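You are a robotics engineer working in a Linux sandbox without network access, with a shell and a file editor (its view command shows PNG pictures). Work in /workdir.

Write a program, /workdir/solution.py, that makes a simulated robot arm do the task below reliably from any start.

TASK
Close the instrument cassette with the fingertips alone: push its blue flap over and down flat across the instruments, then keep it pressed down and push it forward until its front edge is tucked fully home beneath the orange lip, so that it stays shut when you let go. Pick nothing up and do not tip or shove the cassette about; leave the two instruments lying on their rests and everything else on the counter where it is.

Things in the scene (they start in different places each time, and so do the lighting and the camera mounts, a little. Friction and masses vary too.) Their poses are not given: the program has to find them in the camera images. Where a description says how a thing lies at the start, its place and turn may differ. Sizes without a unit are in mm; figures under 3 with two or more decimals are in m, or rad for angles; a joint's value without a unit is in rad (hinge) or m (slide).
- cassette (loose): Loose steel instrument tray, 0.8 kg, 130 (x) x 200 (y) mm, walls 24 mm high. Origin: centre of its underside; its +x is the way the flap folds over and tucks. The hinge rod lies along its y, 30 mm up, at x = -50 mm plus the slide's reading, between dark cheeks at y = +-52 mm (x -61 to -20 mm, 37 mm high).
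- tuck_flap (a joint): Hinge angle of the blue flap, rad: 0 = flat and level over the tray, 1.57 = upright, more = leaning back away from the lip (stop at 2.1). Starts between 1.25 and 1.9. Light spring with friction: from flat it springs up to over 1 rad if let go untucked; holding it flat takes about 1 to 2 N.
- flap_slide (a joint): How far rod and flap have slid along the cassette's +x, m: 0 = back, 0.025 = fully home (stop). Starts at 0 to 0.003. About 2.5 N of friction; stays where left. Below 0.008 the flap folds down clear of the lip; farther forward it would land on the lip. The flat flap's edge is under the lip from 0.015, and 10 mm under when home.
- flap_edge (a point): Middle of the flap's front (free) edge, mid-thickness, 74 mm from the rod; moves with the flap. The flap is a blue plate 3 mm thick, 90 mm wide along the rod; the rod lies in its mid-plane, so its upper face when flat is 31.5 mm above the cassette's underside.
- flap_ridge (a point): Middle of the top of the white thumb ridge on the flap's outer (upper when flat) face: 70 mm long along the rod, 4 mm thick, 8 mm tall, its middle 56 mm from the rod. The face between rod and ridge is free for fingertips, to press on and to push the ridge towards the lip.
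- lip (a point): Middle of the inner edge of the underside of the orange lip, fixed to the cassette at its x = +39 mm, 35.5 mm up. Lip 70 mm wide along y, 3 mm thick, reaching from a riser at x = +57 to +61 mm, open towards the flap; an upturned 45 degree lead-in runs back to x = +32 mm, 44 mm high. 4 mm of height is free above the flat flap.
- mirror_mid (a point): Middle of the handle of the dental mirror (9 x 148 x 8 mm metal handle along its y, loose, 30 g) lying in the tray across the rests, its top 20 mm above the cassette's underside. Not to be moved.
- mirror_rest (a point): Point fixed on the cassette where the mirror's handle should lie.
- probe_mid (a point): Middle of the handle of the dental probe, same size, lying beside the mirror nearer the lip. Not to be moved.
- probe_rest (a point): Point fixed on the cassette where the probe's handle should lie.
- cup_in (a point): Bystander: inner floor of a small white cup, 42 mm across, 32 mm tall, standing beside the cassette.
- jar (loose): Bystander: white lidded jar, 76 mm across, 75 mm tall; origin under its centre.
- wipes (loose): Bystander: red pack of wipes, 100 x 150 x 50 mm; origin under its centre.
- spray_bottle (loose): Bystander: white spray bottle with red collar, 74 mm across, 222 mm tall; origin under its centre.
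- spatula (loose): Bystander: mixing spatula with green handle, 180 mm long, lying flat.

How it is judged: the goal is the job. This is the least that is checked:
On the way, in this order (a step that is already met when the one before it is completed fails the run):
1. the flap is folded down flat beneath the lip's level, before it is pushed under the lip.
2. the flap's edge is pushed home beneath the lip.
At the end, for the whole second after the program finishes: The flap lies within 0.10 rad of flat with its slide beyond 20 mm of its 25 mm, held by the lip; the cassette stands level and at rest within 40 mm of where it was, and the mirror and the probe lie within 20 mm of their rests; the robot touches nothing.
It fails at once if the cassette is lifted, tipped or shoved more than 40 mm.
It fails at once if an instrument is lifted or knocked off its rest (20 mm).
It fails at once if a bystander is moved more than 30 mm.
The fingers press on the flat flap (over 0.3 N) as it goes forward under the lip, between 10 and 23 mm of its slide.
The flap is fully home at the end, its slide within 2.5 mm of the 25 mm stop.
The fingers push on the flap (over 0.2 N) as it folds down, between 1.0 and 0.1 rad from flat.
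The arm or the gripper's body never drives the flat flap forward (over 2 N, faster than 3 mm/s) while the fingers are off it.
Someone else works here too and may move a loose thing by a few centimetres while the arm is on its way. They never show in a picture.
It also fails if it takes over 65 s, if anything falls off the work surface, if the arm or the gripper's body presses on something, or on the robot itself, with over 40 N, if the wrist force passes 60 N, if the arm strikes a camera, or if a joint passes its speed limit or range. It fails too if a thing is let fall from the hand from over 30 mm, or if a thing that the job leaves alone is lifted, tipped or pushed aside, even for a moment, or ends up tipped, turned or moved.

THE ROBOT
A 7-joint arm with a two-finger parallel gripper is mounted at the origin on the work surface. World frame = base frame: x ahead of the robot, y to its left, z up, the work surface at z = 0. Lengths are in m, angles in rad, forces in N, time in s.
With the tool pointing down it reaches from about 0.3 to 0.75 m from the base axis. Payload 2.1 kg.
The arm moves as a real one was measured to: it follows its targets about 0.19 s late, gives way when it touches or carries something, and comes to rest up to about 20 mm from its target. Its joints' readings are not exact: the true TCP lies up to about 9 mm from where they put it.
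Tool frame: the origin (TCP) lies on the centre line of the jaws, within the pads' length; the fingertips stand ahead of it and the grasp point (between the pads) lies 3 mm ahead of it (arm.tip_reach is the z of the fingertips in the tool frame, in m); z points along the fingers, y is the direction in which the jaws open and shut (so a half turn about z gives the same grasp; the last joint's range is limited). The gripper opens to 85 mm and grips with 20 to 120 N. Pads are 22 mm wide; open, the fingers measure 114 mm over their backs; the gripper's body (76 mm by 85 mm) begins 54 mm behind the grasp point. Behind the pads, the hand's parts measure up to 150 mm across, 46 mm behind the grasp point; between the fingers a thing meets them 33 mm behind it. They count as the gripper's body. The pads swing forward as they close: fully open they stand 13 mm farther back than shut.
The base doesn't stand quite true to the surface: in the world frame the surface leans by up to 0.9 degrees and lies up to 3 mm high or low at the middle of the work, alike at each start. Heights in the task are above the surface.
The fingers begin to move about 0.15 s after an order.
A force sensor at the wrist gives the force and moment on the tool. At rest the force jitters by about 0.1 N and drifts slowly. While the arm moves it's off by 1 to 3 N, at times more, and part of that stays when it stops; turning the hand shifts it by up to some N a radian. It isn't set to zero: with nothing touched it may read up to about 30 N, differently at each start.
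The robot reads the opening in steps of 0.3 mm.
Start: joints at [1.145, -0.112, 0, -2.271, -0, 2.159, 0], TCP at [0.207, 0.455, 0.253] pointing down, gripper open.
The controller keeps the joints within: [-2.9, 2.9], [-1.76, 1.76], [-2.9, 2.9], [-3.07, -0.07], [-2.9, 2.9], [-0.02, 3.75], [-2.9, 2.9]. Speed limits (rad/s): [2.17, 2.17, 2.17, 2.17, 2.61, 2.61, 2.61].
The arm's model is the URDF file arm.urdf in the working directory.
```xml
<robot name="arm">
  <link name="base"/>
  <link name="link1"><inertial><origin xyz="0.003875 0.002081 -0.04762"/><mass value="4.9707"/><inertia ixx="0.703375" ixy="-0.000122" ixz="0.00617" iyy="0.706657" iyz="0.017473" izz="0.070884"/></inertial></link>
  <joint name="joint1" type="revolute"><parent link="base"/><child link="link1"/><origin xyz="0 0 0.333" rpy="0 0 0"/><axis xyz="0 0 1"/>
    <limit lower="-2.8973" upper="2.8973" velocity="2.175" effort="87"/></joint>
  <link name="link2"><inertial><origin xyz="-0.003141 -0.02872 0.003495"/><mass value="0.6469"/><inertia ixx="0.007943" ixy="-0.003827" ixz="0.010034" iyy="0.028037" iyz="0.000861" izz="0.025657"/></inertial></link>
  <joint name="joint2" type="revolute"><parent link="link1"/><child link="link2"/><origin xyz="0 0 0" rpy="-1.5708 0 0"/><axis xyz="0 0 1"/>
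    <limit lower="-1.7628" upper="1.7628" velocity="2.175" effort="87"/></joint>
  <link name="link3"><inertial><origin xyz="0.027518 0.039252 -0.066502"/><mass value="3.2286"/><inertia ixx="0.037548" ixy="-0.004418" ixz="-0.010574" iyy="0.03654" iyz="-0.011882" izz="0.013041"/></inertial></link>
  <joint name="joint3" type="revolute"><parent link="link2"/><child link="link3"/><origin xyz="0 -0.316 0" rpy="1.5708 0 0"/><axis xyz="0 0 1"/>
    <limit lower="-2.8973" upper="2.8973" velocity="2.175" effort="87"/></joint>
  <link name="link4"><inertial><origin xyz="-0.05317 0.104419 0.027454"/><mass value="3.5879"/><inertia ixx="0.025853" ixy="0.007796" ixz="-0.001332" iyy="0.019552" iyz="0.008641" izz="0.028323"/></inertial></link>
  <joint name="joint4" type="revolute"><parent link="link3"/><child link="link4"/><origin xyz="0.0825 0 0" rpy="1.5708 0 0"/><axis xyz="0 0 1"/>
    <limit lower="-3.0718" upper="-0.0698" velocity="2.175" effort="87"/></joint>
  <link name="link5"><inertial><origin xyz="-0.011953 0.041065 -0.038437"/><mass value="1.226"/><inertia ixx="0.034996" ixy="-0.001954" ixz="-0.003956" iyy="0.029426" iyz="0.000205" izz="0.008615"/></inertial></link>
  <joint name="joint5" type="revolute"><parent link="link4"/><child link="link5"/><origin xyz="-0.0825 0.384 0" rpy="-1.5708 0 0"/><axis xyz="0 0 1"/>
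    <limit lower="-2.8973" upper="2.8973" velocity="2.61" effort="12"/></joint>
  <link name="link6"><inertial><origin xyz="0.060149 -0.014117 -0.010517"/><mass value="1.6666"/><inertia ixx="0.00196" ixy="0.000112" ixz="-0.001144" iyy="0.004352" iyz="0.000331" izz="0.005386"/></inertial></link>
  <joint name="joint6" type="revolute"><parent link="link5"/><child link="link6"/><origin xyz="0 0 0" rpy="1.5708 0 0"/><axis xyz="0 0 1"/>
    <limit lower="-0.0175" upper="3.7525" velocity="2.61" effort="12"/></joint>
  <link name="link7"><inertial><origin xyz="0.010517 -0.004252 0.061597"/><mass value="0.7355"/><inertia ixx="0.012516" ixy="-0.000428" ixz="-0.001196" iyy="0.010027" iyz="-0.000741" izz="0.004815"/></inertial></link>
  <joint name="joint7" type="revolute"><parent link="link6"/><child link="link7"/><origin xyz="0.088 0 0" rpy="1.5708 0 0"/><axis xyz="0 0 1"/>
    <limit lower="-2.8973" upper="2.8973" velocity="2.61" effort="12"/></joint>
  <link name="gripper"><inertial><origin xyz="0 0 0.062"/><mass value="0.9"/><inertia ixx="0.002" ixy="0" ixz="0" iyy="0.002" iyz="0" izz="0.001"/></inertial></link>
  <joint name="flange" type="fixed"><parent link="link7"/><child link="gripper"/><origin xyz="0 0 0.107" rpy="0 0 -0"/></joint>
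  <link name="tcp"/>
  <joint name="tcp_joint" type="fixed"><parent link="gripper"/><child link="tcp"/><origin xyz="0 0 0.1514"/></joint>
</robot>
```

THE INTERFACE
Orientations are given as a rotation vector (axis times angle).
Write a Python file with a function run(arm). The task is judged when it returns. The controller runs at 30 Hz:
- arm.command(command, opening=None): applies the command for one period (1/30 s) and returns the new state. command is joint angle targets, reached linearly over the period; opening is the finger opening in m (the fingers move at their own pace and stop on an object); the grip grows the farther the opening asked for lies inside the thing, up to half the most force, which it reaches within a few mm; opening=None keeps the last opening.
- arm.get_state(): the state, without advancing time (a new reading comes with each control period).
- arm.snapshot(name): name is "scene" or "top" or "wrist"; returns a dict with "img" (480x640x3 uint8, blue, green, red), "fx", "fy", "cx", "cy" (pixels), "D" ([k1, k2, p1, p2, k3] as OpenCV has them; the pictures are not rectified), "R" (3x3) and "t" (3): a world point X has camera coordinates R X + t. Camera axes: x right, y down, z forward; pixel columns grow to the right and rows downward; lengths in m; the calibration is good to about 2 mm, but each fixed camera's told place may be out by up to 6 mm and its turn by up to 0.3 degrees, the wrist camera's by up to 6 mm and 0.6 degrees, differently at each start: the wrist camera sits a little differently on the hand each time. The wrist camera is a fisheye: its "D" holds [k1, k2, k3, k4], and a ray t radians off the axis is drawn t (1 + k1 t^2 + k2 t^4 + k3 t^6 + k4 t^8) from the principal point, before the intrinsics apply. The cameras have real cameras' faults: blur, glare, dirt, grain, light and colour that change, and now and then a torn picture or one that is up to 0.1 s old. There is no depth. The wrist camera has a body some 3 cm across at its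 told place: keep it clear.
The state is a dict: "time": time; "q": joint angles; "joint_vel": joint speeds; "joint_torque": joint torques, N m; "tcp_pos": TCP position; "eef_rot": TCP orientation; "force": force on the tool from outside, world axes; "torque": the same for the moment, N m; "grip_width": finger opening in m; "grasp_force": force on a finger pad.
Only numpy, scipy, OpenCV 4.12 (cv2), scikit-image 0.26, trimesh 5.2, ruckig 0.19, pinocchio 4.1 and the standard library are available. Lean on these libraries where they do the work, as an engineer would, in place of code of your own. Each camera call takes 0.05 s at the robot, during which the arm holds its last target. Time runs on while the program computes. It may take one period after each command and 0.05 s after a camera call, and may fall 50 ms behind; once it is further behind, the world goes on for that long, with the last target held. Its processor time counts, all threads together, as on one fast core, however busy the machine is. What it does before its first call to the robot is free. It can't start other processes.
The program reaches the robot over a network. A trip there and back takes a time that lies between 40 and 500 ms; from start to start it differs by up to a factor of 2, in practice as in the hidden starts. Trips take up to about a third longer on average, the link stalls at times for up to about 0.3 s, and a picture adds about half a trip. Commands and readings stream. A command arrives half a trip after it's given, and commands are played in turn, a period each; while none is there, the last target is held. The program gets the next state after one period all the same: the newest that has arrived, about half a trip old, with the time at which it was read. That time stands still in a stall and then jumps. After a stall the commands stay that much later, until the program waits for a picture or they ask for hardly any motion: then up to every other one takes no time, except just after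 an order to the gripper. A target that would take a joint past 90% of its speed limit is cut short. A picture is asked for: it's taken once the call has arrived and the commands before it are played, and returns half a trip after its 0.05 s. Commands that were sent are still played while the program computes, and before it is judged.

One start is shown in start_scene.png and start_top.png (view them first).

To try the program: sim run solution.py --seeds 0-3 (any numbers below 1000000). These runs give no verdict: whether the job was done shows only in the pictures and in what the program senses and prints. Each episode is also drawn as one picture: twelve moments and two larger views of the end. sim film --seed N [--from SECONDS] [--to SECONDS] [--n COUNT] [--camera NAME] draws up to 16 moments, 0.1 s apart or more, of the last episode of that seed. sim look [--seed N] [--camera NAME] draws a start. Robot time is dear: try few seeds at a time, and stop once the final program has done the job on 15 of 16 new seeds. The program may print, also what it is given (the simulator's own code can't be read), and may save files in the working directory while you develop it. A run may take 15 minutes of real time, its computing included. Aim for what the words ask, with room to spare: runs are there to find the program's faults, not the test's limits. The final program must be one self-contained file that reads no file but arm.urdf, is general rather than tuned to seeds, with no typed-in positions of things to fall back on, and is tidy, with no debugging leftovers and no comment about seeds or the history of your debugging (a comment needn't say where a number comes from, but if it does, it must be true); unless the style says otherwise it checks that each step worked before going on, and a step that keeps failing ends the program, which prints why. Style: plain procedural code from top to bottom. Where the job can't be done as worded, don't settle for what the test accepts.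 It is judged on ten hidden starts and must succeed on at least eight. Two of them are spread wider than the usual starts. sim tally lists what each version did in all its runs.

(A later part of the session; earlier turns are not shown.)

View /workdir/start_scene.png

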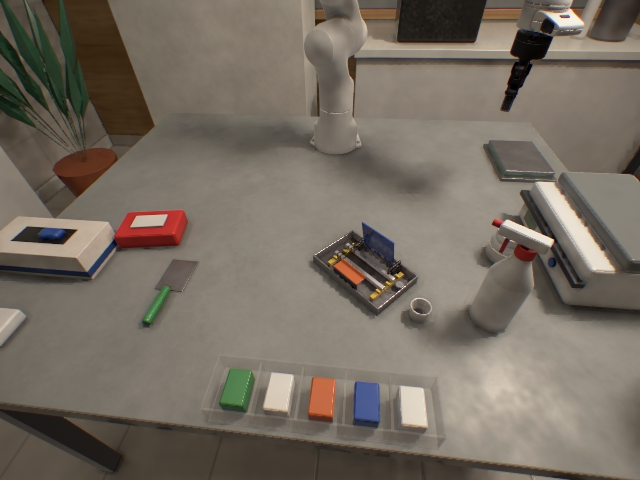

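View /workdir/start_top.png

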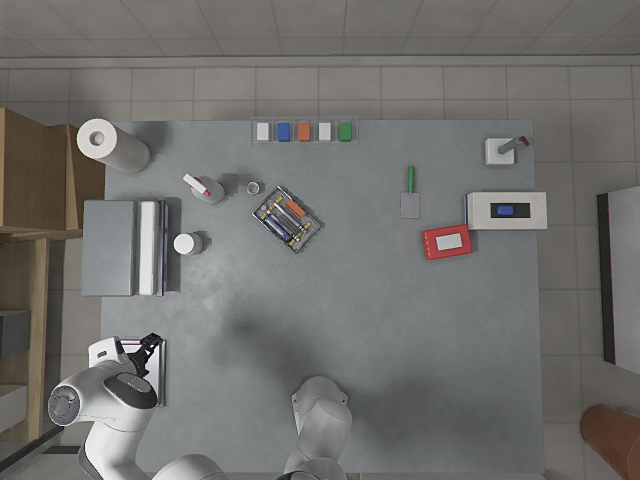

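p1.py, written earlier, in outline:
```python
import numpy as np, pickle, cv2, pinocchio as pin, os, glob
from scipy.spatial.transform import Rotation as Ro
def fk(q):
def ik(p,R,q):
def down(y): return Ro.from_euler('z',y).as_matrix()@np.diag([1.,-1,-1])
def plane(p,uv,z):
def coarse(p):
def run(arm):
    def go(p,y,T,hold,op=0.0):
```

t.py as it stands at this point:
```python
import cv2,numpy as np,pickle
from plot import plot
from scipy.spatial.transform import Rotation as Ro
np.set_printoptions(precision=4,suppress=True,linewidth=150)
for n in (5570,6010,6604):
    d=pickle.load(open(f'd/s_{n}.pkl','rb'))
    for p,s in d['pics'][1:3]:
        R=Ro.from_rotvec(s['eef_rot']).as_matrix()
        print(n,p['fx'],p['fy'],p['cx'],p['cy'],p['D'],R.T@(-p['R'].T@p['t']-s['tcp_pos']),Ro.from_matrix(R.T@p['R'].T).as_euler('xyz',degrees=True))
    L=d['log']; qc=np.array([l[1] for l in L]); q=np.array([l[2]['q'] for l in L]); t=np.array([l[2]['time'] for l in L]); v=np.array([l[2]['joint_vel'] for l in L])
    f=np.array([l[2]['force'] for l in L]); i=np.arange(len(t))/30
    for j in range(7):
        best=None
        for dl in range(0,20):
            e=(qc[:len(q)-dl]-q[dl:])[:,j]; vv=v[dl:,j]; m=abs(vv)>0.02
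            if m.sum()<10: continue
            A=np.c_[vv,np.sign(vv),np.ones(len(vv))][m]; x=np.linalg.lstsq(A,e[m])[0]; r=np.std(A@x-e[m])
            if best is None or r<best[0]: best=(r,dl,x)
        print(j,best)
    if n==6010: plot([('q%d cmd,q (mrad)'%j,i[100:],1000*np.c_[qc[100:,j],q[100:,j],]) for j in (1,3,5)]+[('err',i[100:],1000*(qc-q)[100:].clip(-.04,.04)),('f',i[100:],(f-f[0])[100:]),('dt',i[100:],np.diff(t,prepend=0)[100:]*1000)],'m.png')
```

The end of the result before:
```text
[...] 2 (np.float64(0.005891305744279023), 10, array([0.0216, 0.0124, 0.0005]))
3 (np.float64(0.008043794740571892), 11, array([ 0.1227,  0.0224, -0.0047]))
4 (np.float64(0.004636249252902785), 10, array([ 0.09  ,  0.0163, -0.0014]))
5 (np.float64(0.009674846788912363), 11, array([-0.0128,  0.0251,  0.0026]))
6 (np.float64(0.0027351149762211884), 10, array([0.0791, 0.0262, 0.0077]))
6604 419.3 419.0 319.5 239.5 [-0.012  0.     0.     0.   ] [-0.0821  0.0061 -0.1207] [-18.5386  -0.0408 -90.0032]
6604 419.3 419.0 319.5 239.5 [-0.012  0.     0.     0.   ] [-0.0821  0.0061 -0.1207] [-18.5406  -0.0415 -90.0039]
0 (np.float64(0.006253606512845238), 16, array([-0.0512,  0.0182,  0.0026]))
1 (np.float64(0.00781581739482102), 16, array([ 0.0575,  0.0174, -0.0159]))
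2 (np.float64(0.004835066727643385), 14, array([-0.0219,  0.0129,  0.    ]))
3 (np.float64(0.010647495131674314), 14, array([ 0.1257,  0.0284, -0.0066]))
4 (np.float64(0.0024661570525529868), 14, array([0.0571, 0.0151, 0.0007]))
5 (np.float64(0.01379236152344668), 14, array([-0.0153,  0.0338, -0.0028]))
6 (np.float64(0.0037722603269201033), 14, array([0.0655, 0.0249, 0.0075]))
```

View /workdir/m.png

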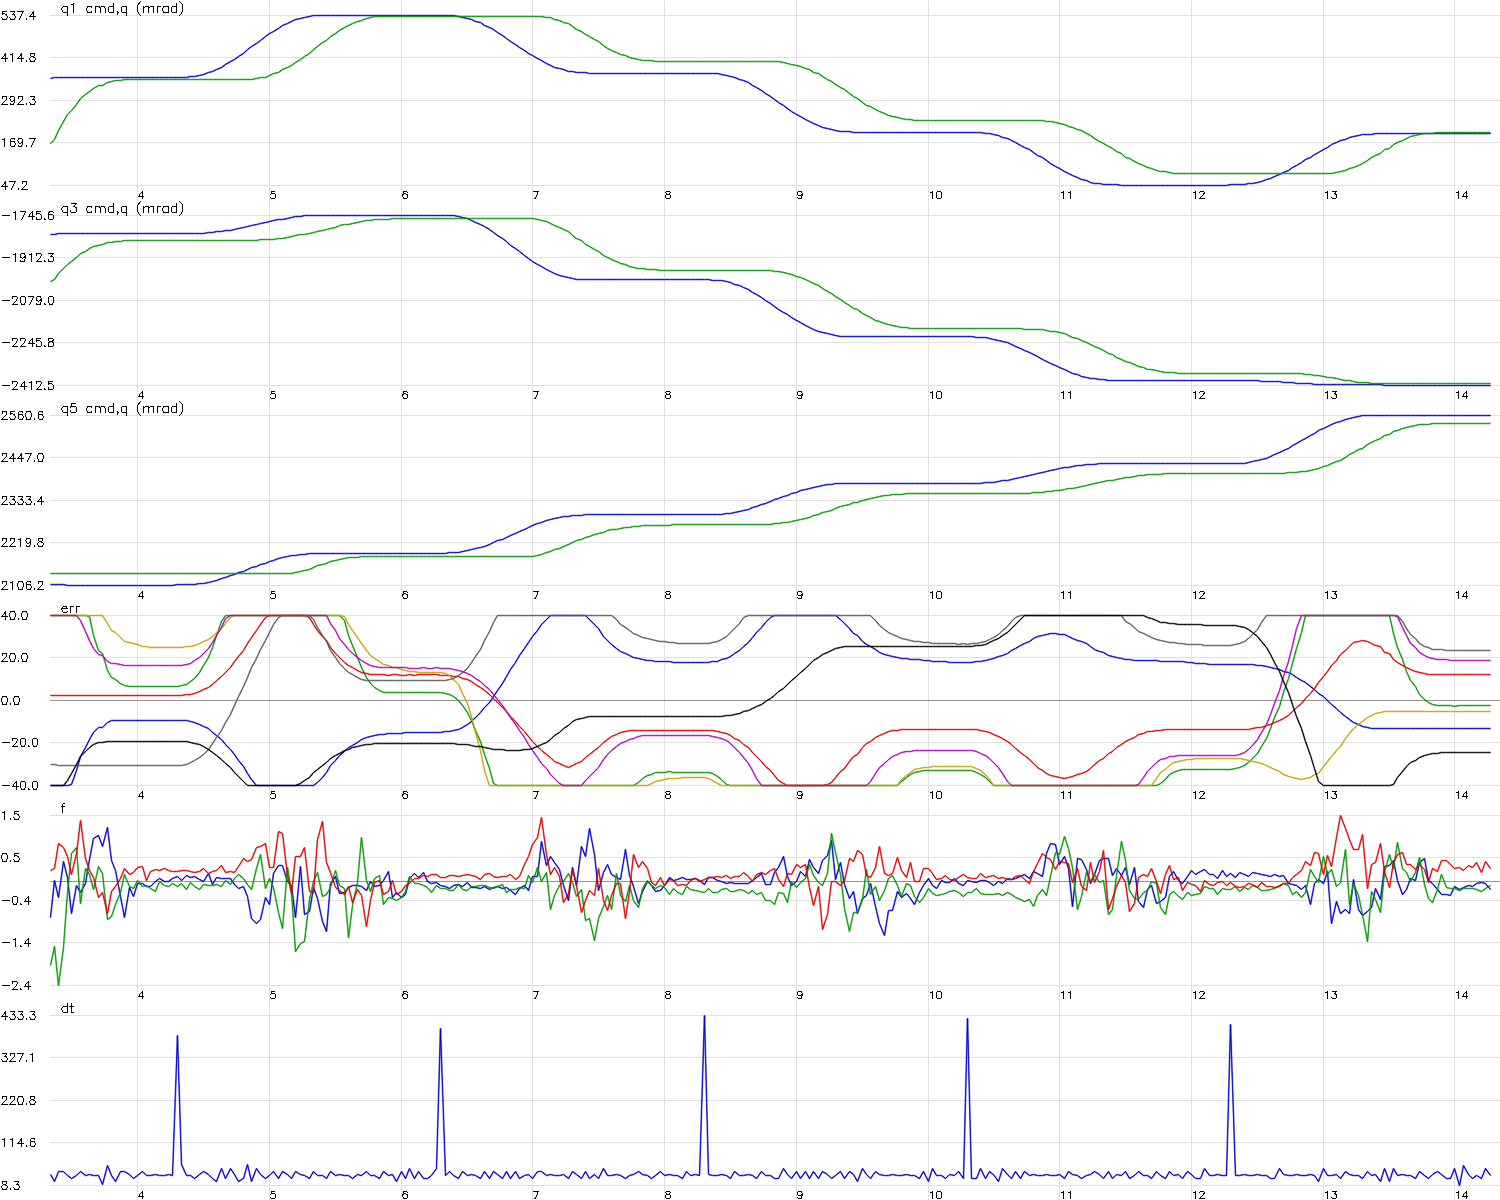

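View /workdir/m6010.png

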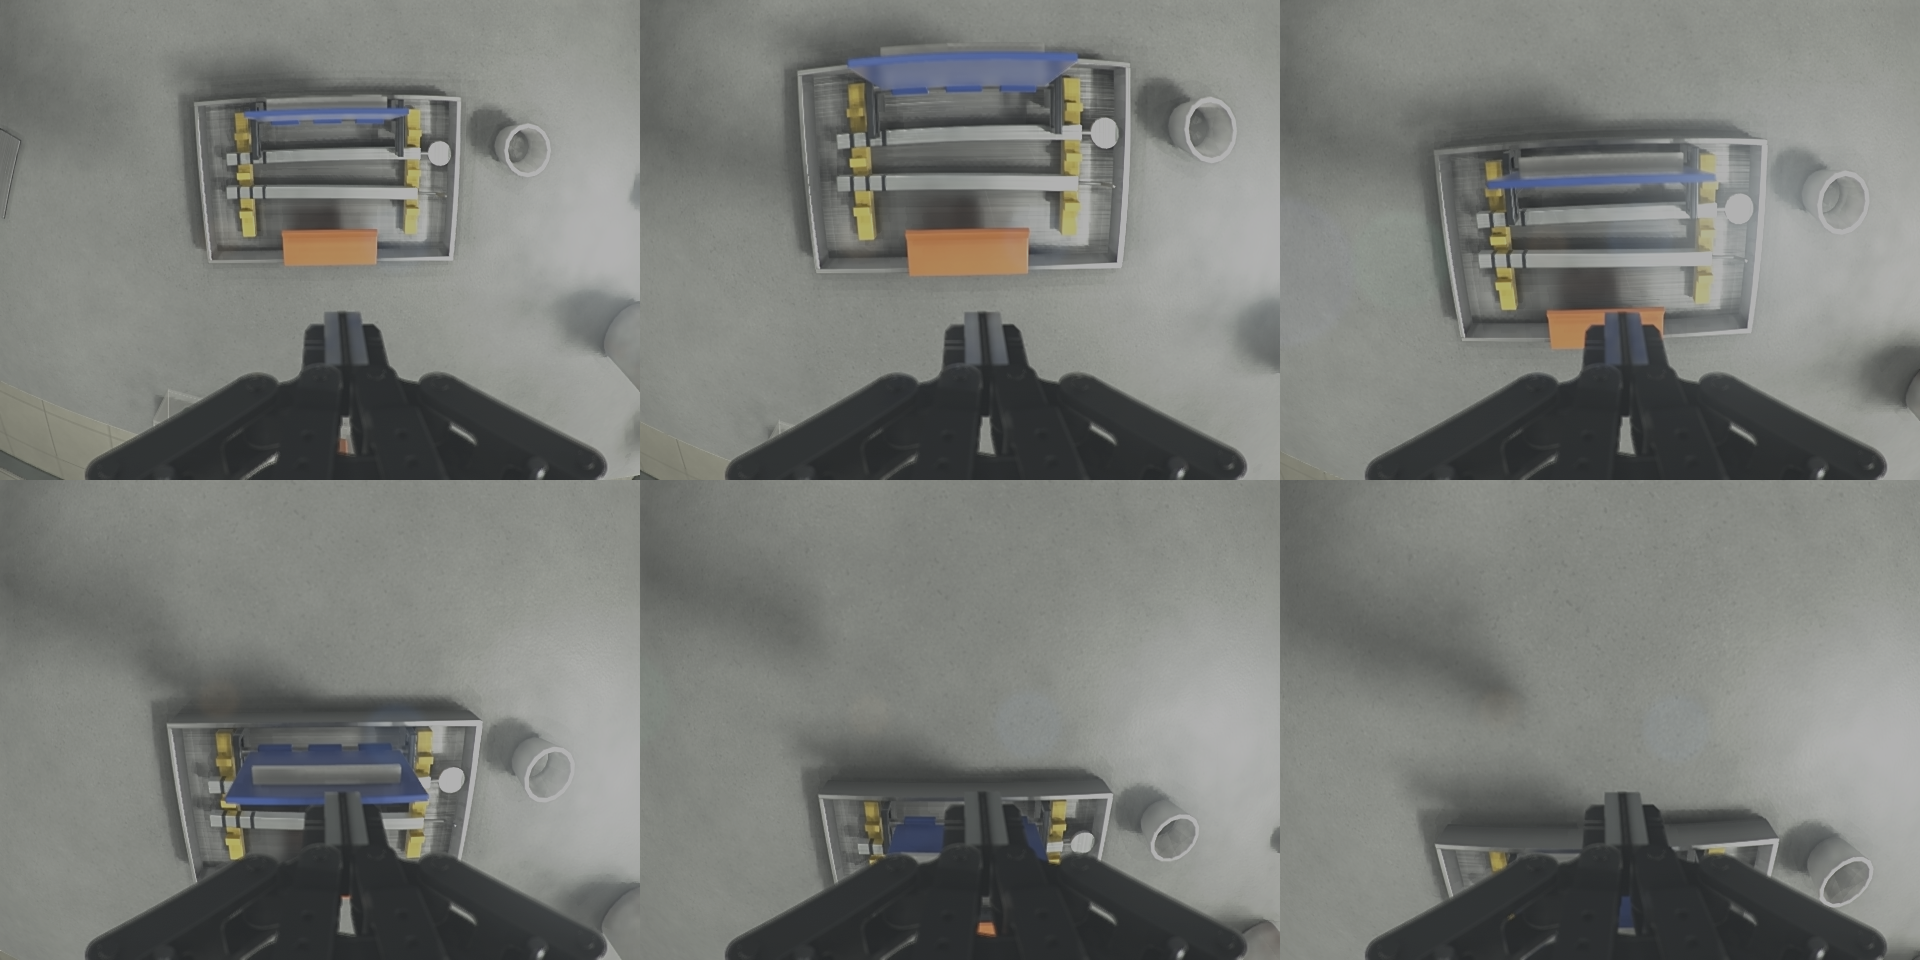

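```bash
cd /workdir; cat > t.py <<'E'
import cv2,numpy as np,pickle,pinocchio as pin
from p1 import M,D,F
np.set_printoptions(precision=2,suppress=True,linewidth=150)
o=[]
for n in (5570,6010,6604):
    d=pickle.load(open(f'd/s_{n}.pkl','rb'))
    im=d['pics'][1][0]['img']; f=im.astype(float)
    w=np.clip(128+2*(f[...,2]-f[...,0]),0,255).astype(np.uint8)
    o.append(np.hstack([cv2.resize(a[30:380,140:520],None,fx=2,fy=2,interpolation=cv2.INTER_CUBIC) for a in (im,cv2.cvtColor(w,cv2.COLOR_GRAY2BGR))]))
    for p,s in d['pics']:
        k=max(i for i,l in enumerate(d['log']) if l[2]['time']<=s['time']-0.1); e=d['log'][k][1]-s['q']
        J=pin.computeFrameJacobian(M,D,s['q'],F,pin.LOCAL_WORLD_ALIGNED)
        K=J.T@np.diag([750,750,750,15,15,15])@J+np.diag([40,30,50,25,35,25,10])
        print(K@e, s['joint_torque']-pin.computeGeneralizedGravity(M,D,s['q']),1000*e)
cv2.imwrite('m.png',np.vstack(o))
E
python t.py
```

View /workdir/m.png

```text
[-0.21 -1.81 -0.44  3.4   0.94  1.36  0.55] [-0.87 -0.62 -0.91  1.54  0.83  0.4   0.46] [-1.57  5.55 -1.86 14.69 14.05 -1.61 15.97]
[ 0.12 -2.02  1.16  3.72  1.06  1.9  -0.36] [-1.05 -0.65  0.36  1.43  0.8   0.73 -0.45] [-16.74   3.17  13.93  11.14  19.29   9.61 -22.8 ]
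[ 0.72 -3.21 -0.13  0.03 -0.55  0.57  0.54] [ 0.24 -2.35 -0.45 -0.43 -0.61  0.85  0.45] [  9.47 -36.15  -3.1  -33.46 -22.38  25.56  32.09]
[ 1.14 -3.04  1.05  0.1  -0.37  0.66  0.55] [ 0.26 -2.2   0.22 -0.43 -0.6   0.87  0.46] [  3.48 -35.97   3.22 -30.98 -22.57  25.33  34.54]
[ 1.2  -2.94  1.28  0.15 -0.31  0.76  0.55] [ 0.26 -2.12  0.36 -0.43 -0.59  0.88  0.46] [  2.16 -35.27   3.8  -29.54 -21.94  24.69  35.17]
[ 0.48 -1.36  1.35  1.46  0.94  1.4  -0.37] [-0.56 -0.55  0.36  0.17  0.82  0.87 -0.45] [ -9.42  -5.06  10.21  -8.01  22.3   23.3  -25.73]
[ 0.06 -1.75  0.22  2.5   0.77 -0.37 -0.31] [-0.97 -0.68 -0.43  1.53  0.65 -0.65 -0.41] [ -9.54   6.49   2.15  24.67  16.05 -30.78 -19.37]
[-0.04 -2.18  0.65  3.71  0.91  1.94 -0.36] [-1.17 -0.77  0.09  1.42  0.65  0.72 -0.46] [-15.13   3.49  11.73  12.97  15.04   9.05 -20.46]
[ 0.16 -3.18 -1.86 -0.08 -1.    0.65 -0.31] [ 0.37 -2.43 -1.3  -0.44 -0.77  0.91 -0.41] [ 17.63 -33.92 -14.15 -36.49 -16.54  26.6   -7.9 ]
[ 0.54 -2.69 -1.16  0.04 -0.81  0.72  0.38] [ 0.43 -2.09 -1.13 -0.43 -0.77  0.9   0.28] [ 17.81 -33.15 -13.91 -31.16 -23.76  26.35  25.31]
[ 0.93 -2.39 -0.52  0.13 -0.66  0.82  0.56] [ 0.49 -1.81 -0.92 -0.43 -0.74  0.9   0.45] [ 16.82 -32.54 -14.05 -27.57 -26.2   25.72  35.12]
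[-0.28 -1.07  0.76  1.71  0.72  1.55 -0.36] [-0.93 -0.39  0.25  0.31  0.69  0.9  -0.45] [-13.44  -2.8   12.1   -5.3   18.62  23.21 -24.75]
[ 0.28 -1.99  1.08  2.44  0.87 -0.63 -0.32] [-1.36 -0.8   0.05  1.51  0.63 -0.79 -0.41] [-16.44   7.32  10.1   29.81  13.65 -33.96 -16.99]
[ 0.15 -2.6   0.79  3.63  0.94  1.88 -0.32] [-1.41 -0.96  0.05  1.45  0.63  0.69 -0.4 ] [-14.28   5.09  11.25  16.97  13.27   6.72 -17.11]
[-0.43 -4.2  -2.53 -0.1  -1.17  0.55 -0.35] [ 0.15 -3.09 -1.46 -0.42 -0.77  0.9  -0.46] [ 17.35 -36.76 -12.97 -45.9  -14.44  27.17 -11.83]
[-0.12 -3.56 -2.1  -0.07 -1.07  0.61 -0.35] [ 0.22 -2.71 -1.39 -0.46 -0.77  0.9  -0.45] [ 16.86 -34.52 -14.06 -39.07 -15.39  26.56 -10.07]
[ 0.17 -3.14 -1.62  0.01 -0.96  0.68 -0.26] [ 0.28 -2.43 -1.27 -0.46 -0.76  0.9  -0.37] [ 16.5  -33.72 -14.83 -34.82 -16.84  26.12  -5.03]
[-0.23 -1.62  0.84  1.5   0.74  1.45 -0.36] [-1.24 -0.81  0.08  0.11  0.68  0.91 -0.44] [-14.33  -8.82  12.92 -10.11  16.48  23.93 -24.09]
```

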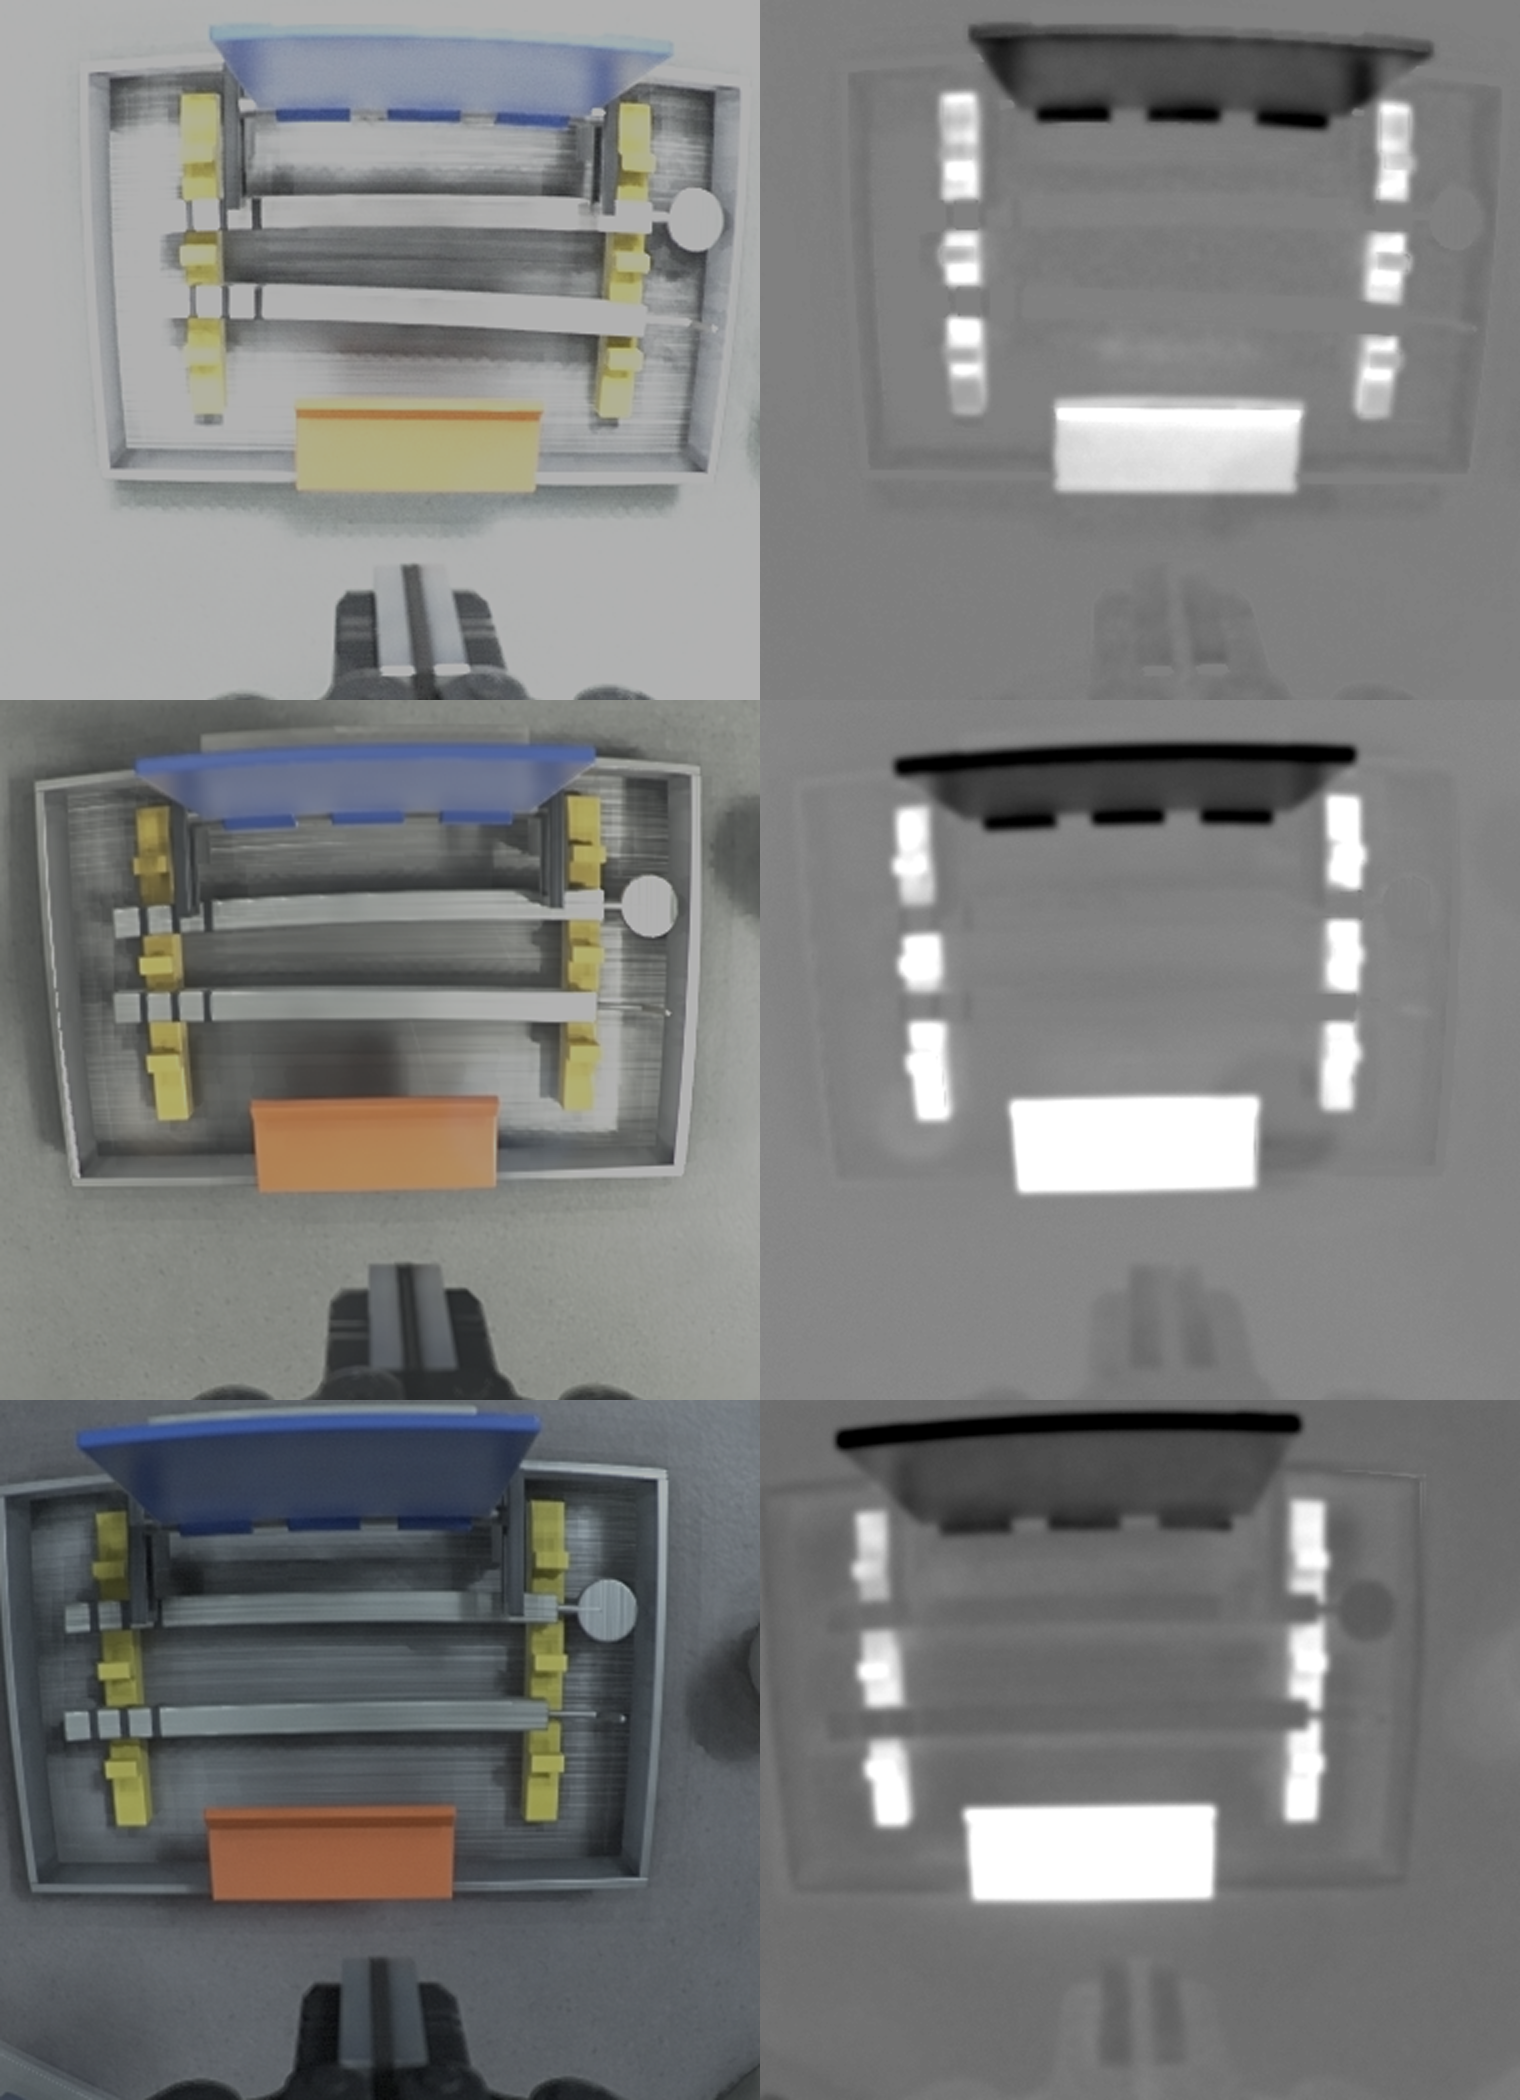

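```bash
cd /workdir; for s in 1 2 3 4 5 6 7 8 9 10 11; do sim look --seed $s --camera wrist >/dev/null; done; cat > t.py <<'E'
import cv2,numpy as np,pickle,pinocchio as pin,glob
from p1 import M,D,F
from scipy.optimize import least_squares
np.set_printoptions(precision=2,suppress=True,linewidth=150)
rows=[]
for k_,n in enumerate((5570,6010,6604)):
    d=pickle.load(open(f'd/s_{n}.pkl','rb'))
    for p,s in d['pics']:
        k=max(i for i,l in enumerate(d['log']) if l[2]['time']<=s['time']-0.1); e=d['log'][k][1]-s['q']
        J=pin.computeFrameJacobian(M,D,s['q'],F,pin.LOCAL_WORLD_ALIGNED).copy()
        rows.append((J,e,s['joint_torque']-pin.computeGeneralizedGravity(M,D,s['q']),k_))
def res(x):
    r=[]
    for J,e,t,k in rows:
        J=J.copy(); J[:3]+=np.cross(J[3:].T,[0,0,x[9]]).T
        r.append((J.T@np.diag([x[0]]*3+[x[1]]*3)@J+np.diag(x[2:9]))@e+x[10:17]-t)
    return np.ravel(r)
r=least_squares(res,np.r_[750,15,40,30,50,25,35,25,10,0.1,np.zeros(7)]); print(r.x,np.std(r.fun.reshape(-1,7),0))
fs=sorted(glob.glob('pics/look_*.png'),key=lambda s:int(s[10:-4])); fs=[fs[8]]+fs[-11:]
o=[]
for f in fs:
    im=cv2.imread(f)
    for y in (-42.5,42.5):
        X=np.array([-11,y,9])-[-82.06,6.15,-120.68]; c=np.array([-X[1],.948*X[0]-.318*X[2],.318*X[0]+.948*X[2]])
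        uv=cv2.fisheye.projectPoints(c.reshape(1,1,3),np.zeros(3),np.zeros(3),np.array([[419.3,0,319.5],[0,419,239.5],[0,0,1]]),np.array([-.012,0,0,0]))[0].ravel()
        cv2.drawMarker(im,tuple(uv.round().astype(int)),(0,0,255),0,10)
    o.append(im[260:])
cv2.imwrite('m.png',np.vstack([np.hstack(o[k:k+3]) for k in (0,3,6,9)]))
E
python t.py
```

View /workdir/m.png

```text
[406.46  13.79  41.51  30.05  50.48  24.15  35.5   26.24  10.41   0.15  -0.34   0.06  -0.22  -0.02   0.01   0.    -0.1 ] [0.08 0.02 0.03 0.03 0.01 0.01 0.01]
```

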